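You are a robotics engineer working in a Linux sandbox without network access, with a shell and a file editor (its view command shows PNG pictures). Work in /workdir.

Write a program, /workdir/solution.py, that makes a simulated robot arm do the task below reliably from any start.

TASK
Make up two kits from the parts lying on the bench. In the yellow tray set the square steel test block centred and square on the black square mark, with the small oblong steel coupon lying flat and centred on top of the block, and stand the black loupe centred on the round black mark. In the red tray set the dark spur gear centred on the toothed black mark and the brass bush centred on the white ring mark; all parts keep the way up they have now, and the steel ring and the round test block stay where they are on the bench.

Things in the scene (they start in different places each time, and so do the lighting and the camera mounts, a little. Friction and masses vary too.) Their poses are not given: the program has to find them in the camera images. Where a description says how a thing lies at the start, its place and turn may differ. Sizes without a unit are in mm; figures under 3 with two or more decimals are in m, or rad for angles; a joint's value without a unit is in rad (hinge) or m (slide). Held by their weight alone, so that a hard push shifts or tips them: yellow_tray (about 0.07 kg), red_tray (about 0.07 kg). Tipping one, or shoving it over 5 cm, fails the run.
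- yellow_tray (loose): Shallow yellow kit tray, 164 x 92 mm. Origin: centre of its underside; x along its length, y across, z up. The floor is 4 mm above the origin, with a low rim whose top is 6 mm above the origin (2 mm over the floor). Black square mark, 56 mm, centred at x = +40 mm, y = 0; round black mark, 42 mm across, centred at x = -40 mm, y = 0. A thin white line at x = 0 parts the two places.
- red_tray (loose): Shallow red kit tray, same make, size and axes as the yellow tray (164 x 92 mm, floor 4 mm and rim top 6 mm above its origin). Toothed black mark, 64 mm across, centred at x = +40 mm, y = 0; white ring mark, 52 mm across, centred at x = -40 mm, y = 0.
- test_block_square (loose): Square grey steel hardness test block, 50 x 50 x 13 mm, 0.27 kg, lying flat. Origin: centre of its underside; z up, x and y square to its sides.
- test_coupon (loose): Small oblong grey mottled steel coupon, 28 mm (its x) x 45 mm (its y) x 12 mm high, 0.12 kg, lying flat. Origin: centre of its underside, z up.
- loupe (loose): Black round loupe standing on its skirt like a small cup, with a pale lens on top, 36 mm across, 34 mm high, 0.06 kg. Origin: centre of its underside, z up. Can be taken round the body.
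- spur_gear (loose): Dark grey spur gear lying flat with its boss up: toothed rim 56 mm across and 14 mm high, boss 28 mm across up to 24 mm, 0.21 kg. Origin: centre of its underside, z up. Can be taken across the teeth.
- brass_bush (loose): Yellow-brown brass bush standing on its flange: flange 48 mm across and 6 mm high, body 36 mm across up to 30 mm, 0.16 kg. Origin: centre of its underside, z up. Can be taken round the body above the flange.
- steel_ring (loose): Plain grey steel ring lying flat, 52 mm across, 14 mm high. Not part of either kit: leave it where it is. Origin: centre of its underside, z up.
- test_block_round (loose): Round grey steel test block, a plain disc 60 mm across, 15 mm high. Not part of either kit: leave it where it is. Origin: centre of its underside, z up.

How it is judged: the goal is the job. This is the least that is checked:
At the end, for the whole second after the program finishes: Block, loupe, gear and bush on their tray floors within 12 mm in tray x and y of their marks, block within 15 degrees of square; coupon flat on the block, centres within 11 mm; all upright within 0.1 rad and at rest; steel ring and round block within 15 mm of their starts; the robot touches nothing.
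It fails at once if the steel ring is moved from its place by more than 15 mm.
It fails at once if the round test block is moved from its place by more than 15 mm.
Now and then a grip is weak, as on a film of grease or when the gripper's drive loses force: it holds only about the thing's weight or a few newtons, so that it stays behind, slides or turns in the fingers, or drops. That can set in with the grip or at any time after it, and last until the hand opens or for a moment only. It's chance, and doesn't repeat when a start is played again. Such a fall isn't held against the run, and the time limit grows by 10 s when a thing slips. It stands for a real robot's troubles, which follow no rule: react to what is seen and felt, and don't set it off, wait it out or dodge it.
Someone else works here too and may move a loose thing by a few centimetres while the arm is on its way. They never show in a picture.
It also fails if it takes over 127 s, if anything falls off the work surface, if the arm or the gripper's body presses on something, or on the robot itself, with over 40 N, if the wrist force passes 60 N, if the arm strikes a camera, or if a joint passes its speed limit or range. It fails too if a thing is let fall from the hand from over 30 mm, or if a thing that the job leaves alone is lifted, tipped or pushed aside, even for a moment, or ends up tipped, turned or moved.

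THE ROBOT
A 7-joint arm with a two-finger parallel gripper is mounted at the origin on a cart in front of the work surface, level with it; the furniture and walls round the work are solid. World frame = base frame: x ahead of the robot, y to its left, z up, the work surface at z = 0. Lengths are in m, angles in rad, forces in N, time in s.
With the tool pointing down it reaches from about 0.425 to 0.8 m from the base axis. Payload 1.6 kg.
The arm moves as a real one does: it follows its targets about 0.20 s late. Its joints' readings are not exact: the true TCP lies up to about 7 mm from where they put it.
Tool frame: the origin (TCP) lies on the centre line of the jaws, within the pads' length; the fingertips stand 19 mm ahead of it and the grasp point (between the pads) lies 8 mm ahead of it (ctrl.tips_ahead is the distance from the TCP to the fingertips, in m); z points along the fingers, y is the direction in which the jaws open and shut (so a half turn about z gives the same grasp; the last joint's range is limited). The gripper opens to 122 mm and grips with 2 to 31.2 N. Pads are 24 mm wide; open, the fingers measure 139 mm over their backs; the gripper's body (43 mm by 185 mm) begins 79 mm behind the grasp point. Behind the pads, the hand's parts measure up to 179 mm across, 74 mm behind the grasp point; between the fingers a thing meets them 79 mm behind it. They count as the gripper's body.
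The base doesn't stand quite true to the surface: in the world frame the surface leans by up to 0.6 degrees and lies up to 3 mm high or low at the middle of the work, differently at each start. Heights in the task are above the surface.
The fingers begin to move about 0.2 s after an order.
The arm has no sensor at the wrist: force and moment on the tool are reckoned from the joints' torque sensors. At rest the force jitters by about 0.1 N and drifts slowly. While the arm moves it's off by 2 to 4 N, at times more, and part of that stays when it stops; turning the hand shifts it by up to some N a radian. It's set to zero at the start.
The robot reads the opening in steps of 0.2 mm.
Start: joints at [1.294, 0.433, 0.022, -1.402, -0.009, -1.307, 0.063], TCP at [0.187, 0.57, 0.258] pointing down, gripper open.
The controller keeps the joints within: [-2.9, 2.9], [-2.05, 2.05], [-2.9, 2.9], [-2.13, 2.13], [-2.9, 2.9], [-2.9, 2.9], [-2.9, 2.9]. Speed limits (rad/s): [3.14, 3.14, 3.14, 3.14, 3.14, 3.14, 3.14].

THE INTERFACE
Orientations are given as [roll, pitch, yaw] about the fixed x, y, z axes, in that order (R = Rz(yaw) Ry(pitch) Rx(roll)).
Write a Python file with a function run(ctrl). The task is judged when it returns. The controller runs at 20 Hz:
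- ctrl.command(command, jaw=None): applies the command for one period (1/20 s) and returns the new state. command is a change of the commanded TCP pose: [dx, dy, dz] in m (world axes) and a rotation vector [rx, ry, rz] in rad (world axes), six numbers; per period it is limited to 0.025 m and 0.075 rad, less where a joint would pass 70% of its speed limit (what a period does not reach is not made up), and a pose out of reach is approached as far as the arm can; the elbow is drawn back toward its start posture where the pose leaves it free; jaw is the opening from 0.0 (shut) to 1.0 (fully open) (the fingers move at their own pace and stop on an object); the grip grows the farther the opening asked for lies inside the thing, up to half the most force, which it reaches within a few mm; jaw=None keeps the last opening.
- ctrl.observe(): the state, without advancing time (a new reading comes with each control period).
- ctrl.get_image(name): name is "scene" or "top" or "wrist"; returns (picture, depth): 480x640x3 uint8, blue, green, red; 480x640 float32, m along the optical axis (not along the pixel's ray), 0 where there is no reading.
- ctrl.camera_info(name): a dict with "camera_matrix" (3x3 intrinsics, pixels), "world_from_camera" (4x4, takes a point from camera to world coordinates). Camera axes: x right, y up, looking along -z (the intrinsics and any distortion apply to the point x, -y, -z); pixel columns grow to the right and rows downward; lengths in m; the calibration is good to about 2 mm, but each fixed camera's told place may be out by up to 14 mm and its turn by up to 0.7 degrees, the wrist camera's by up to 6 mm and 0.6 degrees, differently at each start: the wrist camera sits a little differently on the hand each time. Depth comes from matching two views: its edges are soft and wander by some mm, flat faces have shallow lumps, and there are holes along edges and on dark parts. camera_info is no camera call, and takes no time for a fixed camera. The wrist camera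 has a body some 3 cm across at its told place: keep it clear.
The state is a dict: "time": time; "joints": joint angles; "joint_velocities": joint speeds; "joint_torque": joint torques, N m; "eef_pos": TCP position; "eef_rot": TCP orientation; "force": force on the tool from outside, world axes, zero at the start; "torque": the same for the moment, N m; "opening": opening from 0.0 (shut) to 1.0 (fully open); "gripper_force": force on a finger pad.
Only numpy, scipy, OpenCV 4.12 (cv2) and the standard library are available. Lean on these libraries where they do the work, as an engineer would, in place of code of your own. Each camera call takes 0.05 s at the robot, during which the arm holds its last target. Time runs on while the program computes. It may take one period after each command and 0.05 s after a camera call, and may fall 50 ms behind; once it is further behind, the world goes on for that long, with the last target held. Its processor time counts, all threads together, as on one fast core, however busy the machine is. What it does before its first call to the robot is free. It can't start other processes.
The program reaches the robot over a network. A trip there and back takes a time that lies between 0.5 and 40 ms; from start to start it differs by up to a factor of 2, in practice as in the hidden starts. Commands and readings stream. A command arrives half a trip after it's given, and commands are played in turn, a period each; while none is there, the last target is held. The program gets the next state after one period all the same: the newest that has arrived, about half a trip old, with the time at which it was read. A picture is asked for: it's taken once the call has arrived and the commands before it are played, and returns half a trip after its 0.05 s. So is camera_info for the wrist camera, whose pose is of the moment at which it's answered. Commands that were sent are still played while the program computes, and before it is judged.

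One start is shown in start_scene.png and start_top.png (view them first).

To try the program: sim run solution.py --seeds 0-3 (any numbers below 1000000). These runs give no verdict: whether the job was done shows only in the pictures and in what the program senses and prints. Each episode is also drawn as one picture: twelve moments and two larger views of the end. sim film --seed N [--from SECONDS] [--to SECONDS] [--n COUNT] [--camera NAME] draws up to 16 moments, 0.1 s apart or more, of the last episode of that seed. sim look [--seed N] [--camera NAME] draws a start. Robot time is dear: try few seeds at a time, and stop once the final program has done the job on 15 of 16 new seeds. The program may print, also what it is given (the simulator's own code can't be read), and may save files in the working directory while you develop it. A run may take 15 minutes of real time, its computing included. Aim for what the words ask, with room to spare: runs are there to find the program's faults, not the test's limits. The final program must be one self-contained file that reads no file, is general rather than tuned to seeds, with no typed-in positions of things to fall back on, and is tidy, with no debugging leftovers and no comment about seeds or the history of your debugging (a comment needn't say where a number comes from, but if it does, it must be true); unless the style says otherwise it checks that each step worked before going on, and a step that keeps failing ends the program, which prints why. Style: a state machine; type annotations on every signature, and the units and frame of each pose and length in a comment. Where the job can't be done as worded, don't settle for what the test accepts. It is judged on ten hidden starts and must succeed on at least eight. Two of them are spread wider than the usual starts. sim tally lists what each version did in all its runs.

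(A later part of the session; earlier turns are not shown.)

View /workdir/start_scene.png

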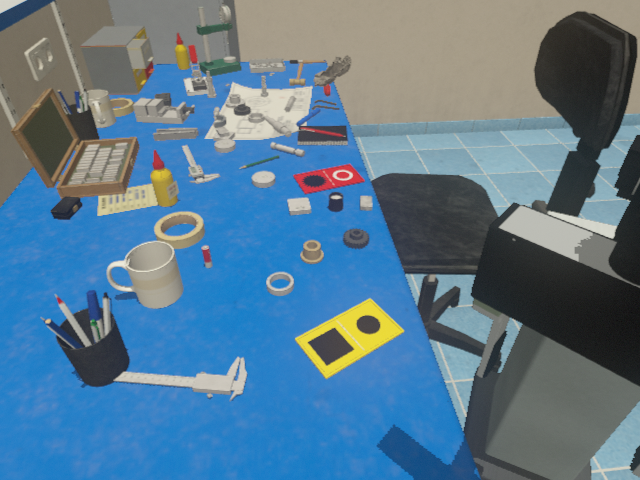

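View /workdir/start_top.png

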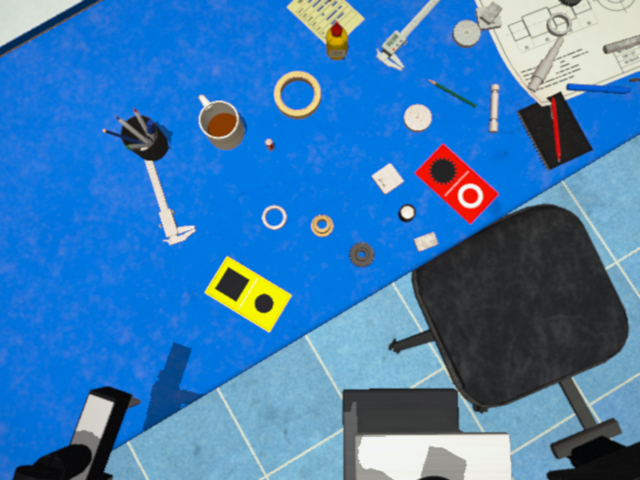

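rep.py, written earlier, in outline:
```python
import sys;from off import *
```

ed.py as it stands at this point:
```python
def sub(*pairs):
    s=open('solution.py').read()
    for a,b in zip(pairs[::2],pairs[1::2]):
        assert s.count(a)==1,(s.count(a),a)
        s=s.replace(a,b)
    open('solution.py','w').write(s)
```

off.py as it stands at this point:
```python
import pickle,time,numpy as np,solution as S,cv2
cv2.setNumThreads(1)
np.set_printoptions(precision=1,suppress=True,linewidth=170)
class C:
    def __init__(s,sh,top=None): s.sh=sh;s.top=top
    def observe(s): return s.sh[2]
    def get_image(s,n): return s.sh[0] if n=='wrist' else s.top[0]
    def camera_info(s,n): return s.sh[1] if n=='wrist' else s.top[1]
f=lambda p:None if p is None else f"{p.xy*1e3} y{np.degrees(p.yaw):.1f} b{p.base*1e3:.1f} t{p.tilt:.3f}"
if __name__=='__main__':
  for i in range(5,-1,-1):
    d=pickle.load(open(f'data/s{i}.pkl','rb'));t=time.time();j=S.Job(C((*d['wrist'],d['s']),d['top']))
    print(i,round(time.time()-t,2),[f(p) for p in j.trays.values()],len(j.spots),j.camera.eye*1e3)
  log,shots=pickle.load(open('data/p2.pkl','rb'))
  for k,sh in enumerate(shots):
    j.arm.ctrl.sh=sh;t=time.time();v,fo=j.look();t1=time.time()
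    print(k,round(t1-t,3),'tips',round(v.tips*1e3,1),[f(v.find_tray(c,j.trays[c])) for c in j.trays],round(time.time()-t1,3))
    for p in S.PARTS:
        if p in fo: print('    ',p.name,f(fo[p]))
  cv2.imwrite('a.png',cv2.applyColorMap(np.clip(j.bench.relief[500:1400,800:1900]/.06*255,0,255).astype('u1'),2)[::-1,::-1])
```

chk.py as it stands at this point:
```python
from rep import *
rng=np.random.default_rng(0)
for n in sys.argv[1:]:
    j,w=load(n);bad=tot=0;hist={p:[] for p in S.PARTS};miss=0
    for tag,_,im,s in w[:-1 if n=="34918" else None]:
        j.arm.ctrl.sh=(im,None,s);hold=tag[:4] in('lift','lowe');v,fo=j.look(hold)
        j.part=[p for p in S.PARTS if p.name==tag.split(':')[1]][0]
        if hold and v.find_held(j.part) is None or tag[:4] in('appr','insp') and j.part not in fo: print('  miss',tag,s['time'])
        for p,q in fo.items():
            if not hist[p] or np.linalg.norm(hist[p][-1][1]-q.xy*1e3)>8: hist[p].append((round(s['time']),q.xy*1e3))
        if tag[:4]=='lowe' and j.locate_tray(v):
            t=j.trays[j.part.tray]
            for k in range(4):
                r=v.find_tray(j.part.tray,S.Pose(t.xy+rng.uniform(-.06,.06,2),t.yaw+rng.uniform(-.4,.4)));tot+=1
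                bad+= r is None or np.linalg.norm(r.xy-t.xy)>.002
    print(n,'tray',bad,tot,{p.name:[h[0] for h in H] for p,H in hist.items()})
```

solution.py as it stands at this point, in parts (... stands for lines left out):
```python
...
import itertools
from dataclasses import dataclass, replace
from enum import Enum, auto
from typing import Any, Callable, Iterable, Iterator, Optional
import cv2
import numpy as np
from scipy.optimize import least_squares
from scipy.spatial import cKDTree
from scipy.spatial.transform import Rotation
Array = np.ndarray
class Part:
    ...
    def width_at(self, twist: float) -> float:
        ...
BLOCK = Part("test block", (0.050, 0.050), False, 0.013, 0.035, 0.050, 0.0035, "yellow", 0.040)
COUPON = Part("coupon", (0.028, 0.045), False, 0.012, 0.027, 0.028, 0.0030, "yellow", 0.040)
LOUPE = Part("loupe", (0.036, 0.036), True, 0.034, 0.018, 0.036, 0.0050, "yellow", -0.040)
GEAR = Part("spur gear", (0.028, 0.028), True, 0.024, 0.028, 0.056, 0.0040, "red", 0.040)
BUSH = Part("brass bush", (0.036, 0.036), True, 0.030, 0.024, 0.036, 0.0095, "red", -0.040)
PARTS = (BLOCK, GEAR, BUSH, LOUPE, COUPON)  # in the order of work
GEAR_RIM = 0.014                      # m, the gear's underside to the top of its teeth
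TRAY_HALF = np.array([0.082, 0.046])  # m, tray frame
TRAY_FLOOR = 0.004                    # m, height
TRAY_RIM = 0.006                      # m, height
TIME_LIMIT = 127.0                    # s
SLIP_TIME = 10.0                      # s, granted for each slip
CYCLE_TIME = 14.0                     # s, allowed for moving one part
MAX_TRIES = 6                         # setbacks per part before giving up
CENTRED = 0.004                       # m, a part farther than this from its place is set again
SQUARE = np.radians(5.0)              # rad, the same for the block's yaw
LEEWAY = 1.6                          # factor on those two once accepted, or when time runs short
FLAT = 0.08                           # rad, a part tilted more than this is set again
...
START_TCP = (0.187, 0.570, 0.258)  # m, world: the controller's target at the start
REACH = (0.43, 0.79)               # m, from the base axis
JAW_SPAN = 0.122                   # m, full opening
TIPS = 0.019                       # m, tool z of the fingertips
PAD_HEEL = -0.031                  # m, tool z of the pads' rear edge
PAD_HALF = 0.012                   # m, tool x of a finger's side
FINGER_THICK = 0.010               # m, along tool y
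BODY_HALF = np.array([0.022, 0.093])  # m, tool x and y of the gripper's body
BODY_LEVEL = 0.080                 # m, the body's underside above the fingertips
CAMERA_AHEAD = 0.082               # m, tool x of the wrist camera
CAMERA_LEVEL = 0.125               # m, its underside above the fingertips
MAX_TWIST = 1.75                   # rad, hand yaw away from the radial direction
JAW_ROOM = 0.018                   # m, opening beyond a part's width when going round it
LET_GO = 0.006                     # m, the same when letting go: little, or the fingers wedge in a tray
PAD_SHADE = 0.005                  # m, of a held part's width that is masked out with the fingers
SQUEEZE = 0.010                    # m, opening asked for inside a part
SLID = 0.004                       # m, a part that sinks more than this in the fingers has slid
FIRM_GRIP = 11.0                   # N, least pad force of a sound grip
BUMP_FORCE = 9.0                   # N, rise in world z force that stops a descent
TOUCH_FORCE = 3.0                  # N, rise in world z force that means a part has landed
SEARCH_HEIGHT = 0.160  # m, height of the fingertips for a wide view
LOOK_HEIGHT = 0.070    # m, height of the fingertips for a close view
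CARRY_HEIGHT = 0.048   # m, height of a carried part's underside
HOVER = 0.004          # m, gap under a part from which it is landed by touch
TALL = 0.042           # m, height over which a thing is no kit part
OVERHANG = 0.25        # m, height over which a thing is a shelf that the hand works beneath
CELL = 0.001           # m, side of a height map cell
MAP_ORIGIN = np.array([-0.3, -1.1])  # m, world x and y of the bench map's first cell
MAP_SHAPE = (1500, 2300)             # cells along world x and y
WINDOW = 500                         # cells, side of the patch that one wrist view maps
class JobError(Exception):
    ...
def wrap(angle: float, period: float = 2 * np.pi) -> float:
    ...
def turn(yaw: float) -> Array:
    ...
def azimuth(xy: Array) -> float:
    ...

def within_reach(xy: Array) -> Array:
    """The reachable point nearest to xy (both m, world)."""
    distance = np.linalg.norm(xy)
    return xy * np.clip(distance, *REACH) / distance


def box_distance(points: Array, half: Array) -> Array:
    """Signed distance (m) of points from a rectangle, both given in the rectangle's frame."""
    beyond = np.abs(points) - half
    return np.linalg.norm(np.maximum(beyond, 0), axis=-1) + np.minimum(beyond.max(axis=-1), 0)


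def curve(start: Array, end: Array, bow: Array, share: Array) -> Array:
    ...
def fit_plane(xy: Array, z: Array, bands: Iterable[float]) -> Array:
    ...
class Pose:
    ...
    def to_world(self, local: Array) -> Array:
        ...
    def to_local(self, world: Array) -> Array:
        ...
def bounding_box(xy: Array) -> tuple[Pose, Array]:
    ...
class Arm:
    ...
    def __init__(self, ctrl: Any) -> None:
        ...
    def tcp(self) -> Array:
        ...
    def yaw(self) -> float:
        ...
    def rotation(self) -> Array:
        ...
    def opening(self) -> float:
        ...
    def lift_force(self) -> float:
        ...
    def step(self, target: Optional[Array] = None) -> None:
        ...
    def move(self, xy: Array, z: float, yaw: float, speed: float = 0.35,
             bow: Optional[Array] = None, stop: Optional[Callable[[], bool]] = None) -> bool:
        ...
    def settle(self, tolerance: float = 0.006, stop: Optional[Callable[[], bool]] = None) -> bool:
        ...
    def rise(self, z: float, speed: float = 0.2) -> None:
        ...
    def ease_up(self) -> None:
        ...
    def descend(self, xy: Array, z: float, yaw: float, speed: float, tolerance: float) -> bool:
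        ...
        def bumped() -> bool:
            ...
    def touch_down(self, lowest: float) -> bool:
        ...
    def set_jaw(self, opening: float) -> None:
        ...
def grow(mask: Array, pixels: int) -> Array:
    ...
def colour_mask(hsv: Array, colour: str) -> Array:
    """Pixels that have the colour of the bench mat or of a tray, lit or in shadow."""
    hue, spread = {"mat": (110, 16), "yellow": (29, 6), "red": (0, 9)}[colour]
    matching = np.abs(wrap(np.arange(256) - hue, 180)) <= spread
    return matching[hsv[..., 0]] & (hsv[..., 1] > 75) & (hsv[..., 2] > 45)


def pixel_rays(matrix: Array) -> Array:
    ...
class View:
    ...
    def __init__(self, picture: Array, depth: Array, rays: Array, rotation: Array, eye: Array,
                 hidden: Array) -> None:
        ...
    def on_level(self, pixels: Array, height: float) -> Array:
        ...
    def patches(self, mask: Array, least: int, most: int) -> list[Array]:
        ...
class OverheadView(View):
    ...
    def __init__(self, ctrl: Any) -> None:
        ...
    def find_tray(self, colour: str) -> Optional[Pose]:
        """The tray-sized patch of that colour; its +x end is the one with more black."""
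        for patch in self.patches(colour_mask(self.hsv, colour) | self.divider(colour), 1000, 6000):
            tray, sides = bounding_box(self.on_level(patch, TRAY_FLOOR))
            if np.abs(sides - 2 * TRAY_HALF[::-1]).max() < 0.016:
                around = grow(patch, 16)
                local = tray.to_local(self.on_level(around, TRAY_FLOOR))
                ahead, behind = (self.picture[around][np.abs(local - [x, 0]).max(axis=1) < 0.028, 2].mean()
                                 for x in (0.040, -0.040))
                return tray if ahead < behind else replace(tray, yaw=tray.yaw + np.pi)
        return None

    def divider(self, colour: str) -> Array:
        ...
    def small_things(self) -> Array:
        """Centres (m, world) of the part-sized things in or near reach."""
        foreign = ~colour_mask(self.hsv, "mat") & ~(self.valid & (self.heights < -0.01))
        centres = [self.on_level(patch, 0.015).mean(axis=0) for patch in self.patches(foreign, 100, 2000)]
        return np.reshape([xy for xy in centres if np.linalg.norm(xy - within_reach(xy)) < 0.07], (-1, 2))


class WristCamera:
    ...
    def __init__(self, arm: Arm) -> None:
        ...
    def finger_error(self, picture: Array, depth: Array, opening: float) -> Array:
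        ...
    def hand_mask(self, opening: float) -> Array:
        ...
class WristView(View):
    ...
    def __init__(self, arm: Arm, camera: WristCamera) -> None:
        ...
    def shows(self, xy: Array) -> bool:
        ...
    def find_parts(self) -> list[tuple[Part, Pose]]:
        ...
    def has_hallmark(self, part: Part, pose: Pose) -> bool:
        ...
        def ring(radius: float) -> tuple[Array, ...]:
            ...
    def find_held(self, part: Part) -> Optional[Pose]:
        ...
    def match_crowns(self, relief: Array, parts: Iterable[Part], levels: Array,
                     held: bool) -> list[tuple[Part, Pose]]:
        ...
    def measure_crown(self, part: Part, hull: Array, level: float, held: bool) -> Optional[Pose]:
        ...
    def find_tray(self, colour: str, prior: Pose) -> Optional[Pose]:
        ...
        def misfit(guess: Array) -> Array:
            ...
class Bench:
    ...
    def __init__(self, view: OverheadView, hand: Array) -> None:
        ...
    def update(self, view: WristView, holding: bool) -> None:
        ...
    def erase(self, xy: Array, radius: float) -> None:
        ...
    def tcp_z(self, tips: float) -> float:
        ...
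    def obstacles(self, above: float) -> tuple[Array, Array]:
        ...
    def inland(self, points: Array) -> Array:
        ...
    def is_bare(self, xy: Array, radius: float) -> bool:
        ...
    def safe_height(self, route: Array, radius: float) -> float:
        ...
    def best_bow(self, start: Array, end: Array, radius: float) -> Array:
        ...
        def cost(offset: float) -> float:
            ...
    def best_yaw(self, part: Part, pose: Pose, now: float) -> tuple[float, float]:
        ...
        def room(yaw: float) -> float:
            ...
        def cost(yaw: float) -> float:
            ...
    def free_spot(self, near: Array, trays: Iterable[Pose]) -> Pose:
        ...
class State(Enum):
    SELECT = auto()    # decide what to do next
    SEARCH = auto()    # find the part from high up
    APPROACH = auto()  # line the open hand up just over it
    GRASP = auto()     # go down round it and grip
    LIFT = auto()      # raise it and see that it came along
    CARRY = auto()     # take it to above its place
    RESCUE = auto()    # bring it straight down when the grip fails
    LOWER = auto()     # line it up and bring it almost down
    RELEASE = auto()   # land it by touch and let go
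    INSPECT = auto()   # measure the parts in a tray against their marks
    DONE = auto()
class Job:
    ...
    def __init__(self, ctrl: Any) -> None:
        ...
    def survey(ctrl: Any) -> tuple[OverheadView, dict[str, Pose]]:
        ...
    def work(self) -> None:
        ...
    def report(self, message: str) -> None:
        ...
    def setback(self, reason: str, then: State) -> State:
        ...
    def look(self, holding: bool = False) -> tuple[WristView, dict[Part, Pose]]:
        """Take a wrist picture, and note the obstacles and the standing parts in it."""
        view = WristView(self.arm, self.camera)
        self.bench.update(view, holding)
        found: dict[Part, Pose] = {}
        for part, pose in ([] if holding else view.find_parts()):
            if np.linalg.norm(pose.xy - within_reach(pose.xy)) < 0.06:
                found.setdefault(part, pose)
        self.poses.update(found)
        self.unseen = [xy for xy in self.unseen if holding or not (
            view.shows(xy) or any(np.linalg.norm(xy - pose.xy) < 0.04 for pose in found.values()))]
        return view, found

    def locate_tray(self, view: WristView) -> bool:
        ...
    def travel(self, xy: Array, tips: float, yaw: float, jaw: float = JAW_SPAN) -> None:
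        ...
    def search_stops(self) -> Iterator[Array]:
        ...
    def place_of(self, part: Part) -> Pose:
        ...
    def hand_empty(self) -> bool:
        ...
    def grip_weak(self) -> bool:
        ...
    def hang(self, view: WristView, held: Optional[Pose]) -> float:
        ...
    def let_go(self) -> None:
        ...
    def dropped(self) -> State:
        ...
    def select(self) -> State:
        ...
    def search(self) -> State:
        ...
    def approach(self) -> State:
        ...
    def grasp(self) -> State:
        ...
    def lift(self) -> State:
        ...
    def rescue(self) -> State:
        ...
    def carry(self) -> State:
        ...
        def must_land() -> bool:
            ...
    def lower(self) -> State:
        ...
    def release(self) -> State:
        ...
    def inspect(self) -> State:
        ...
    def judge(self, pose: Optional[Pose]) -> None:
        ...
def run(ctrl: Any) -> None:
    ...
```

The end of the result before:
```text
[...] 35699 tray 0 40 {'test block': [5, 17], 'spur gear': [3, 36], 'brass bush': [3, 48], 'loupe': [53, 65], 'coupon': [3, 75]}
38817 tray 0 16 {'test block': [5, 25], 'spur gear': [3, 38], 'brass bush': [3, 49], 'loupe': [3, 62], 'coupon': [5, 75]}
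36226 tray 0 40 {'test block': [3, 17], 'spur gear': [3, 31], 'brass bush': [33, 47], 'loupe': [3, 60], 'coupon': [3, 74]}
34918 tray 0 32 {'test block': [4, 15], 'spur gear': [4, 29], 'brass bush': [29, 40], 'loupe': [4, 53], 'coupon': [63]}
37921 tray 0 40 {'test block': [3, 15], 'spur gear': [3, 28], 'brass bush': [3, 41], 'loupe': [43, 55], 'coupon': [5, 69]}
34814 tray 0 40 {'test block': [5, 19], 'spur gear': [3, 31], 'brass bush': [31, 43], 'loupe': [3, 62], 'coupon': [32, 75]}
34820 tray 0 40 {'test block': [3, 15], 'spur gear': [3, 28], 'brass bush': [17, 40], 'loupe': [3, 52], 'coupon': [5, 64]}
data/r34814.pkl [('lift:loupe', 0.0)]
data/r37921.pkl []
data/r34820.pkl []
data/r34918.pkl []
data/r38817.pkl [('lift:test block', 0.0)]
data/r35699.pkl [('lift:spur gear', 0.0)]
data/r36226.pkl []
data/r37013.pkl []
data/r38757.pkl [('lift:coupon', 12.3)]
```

```bash
cd /workdir; python3 - <<'E'
from rep import *
from solution import *
j,w=load(38817);o=[]
for tag,_,im,s in w:
    if tag[:4]=='lowe':
        j.arm.ctrl.sh=(im,None,s);v,fo=j.look(True);j.part=[p for p in PARTS if p.name==tag.split(':')[1]][0]
        ok=j.locate_tray(v);print(tag,ok)
        if not ok and len(o)<2:
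            p=v.picture.copy();m=colour_mask(v.hsv,j.part.tray);p[m]=(0,255,0);p[v.mat&(v.heights<.0025)]=(255,0,0);o.append(np.hstack([v.picture,p]))
            print(np.percentile(v.hsv[(v.heights>.003)&(v.heights<.006)&v.valid&(v.hsv[...,1]>80)],[5,25,50,75,95],axis=0))
cv2.imwrite('a.png',np.vstack(o))
E
```

View /workdir/a.png

```text
lower:test block False
[[ 23. 120.  99.]
 [ 23. 149. 198.]
 [ 28. 154. 206.]
 [ 29. 166. 254.]
 [ 95. 170. 255.]]
lower:test block False
[[ 23. 143. 157.]
 [ 23. 156. 200.]
 [ 23. 162. 203.]
 [ 27. 168. 252.]
 [ 29. 171. 254.]]
lower:spur gear True
lower:spur gear True
lower:brass bush True
lower:brass bush True
lower:loupe False
lower:loupe False
lower:coupon False
lower:coupon False
```

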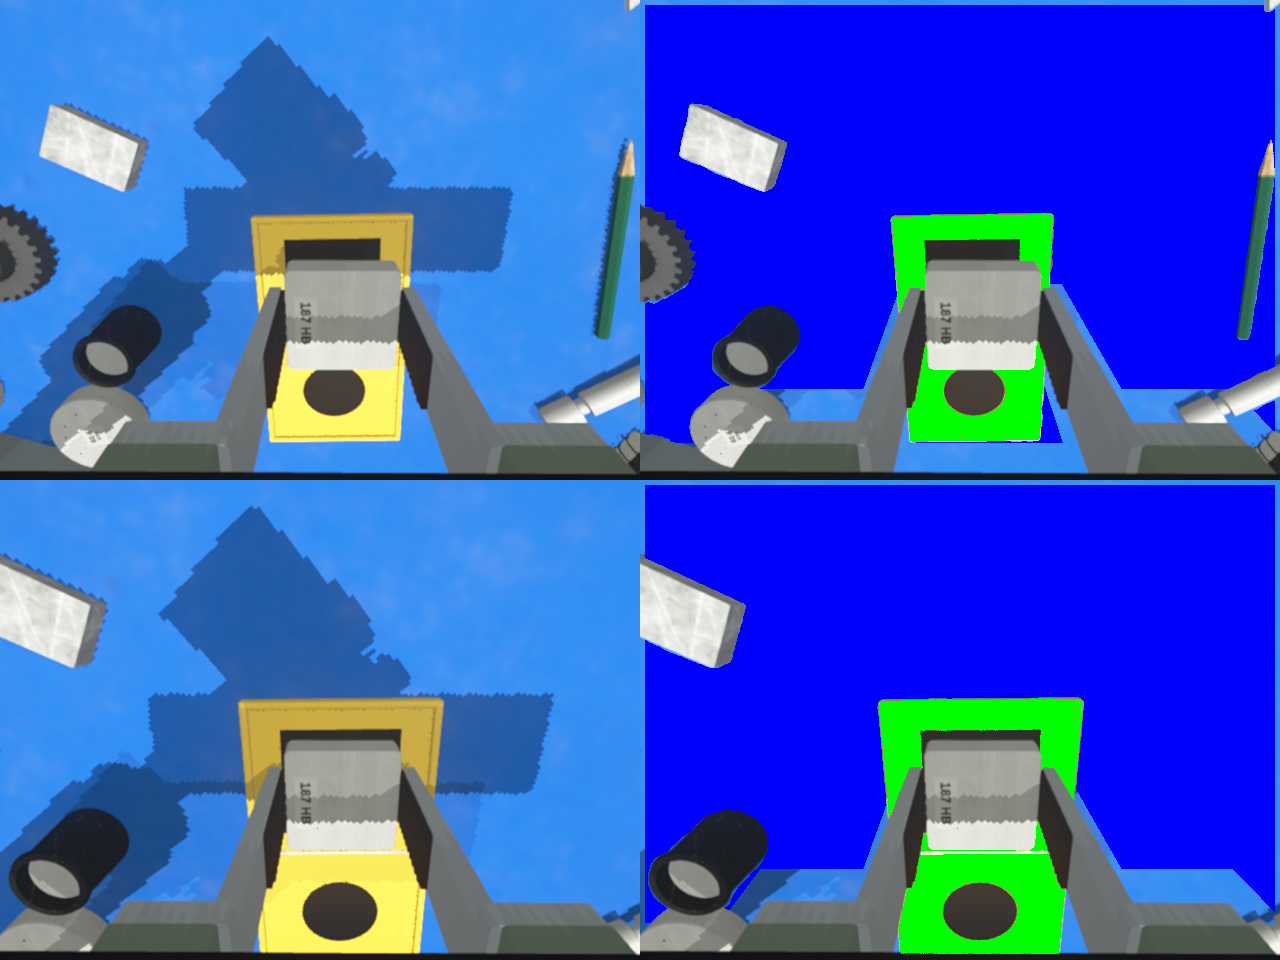

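```bash
cd /workdir; cat > ov.py <<'E'
from rep import *
import glob
for g in sorted(glob.glob('data/r*.pkl')):
    j,w=load(g[6:11]);print(g,[f(p)[:22] for p in j.trays.values()],len(j.spots),j.camera.eye*1e3)
E
python3 ov.py | grep 38817; python3 - <<'E'
from ed import sub
sub('"yellow": (29, 6)','"yellow": (27, 9)',
'''            if np.abs(sides - 2 * TRAY_HALF[::-1]).max() < 0.016:''','''            if np.abs(sides - 2 * TRAY_HALF[::-1]).max() < 0.016 and near_reach(tray.xy):''',
'"""The tray-sized patch of that colour; its','"""The tray-sized patch of that colour within reach; its',
'if np.linalg.norm(xy - within_reach(xy)) < 0.07]','if near_reach(xy)]',
'if np.linalg.norm(pose.xy - within_reach(pose.xy)) < 0.06:','if near_reach(pose.xy):',
'def box_distance(','''def near_reach(xy: Array) -> bool:
    """Whether xy (m, world) is within reach, allowing for the cameras' errors."""
    return bool(np.linalg.norm(xy - within_reach(xy)) < 0.07)


def box_distance(''')
E
python3 ov.py; python3 off.py | head -6; python3 chk.py 37921 34814 34820 & python3 chk.py 38817 36226 34918 & python3 chk.py 37013 38757 35699; wait
```

```text
data/r38817.pkl ['[1082.   208.3] y222.9', '[526.  425.5] y44.7 b0'] 8 [  84.    -7.8 -129.8]
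data/r34814.pkl ['[414.6 484.1] y46.1 b0', '[636.5  57.1] y48.9 b0'] 8 [  88.1   -6.4 -133.1]
data/r34820.pkl ['[713.3 -25.1] y49.8 b0', '[493.4 431.5] y47.4 b0'] 8 [  81.5   -4.3 -128.4]
data/r34918.pkl ['[662.7 -32.7] y69.9 b0', '[443.  398.3] y66.0 b0'] 8 [  86.4   -6.2 -131.2]
data/r35699.pkl ['[628.1  37.5] y52.8 b0', '[429.  487.8] y46.0 b0'] 8 [  79.4   -6.1 -134.1]
data/r36226.pkl ['[495.2 457.1] y46.5 b0', '[713.6   4.2] y55.0 b0'] 10 [  83.1    0.7 -128.6]
data/r37013.pkl ['[667.3 -65.8] y61.9 b0', '[445.4 367. ] y49.8 b0'] 8 [  83.    -5.1 -129.1]
data/r37921.pkl ['[505.  375.5] y49.0 b0', '[713.2 -64.4] y68.9 b0'] 9 [  86.8   -1.1 -134.2]
data/r38757.pkl ['[476.7 422.6] y46.7 b0', '[684.8 -21.2] y49.4 b0'] 8 [  82.5   -4.8 -136.1]
data/r38817.pkl ['[725.5  -8. ] y52.4 b0', '[526.  425.5] y44.7 b0'] 8 [  84.    -7.8 -129.8]
5 0.25 ['[628.1  37.6] y52.8 b0.0 t0.000', '[429.  487.8] y46.0 b0.0 t0.000'] 8 [  78.9   -6.4 -134.7]
4 0.23 ['[476.7 422.6] y46.7 b0.0 t0.000', '[684.8 -21.2] y49.4 b0.0 t0.000'] 8 [  82.4   -4.8 -136.2]
3 0.21 ['[667.2 -65.7] y61.9 b0.0 t0.000', '[445.4 367. ] y49.8 b0.0 t0.000'] 8 [  82.8   -5.1 -129.5]
2 0.22 ['[484.8 342.9] y47.6 b0.0 t0.000', '[713.3 -87.4] y46.6 b0.0 t0.000'] 7 [  87.7   -5.5 -132.3]
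1 0.21 ['[641.4 -27.2] y72.2 b0.0 t0.000', '[425.3 423.2] y56.7 b0.0 t0.000'] 8 [  85.7   -0.8 -130.6]
0 0.17 ['[479.9 374.9] y45.1 b0.0 t0.000', '[700.4 -48.6] y65.4 b0.0 t0.000'] 8 [  86.6   -6.7 -130.1]
37921 tray 0 40 {'test block': [3, 15], 'spur gear': [3, 28], 'brass bush': [3, 41], 'loupe': [43, 55], 'coupon': [5, 69]}
34814 tray 0 40 {'test block': [5, 19], 'spur gear': [3, 31], 'brass bush': [31, 43], 'loupe': [3, 62], 'coupon': [32, 75]}
34820 tray 0 40 {'test block': [3, 15], 'spur gear': [3, 28], 'brass bush': [17, 40], 'loupe': [3, 52], 'coupon': [5, 64]}
37013 tray 0 48 {'test block': [4, 18], 'spur gear': [5, 31], 'brass bush': [4, 43], 'loupe': [52, 67], 'coupon': [4, 91]}
38757 tray 0 40 {'test block': [4, 16], 'spur gear': [4, 30], 'brass bush': [4, 41], 'loupe': [4, 53], 'coupon': [4, 67]}
35699 tray 0 40 {'test block': [5, 17], 'spur gear': [3, 36], 'brass bush': [3, 48], 'loupe': [53, 65], 'coupon': [3, 75]}
38817 tray 0 40 {'test block': [5, 25], 'spur gear': [3, 38], 'brass bush': [3, 49], 'loupe': [3, 62], 'coupon': [5, 75]}
36226 tray 0 40 {'test block': [3, 17], 'spur gear': [3, 31], 'brass bush': [33, 47], 'loupe': [3, 60], 'coupon': [3, 74]}
34918 tray 0 32 {'test block': [4, 15], 'spur gear': [4, 29], 'brass bush': [29, 40], 'loupe': [4, 53], 'coupon': [63]}
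```

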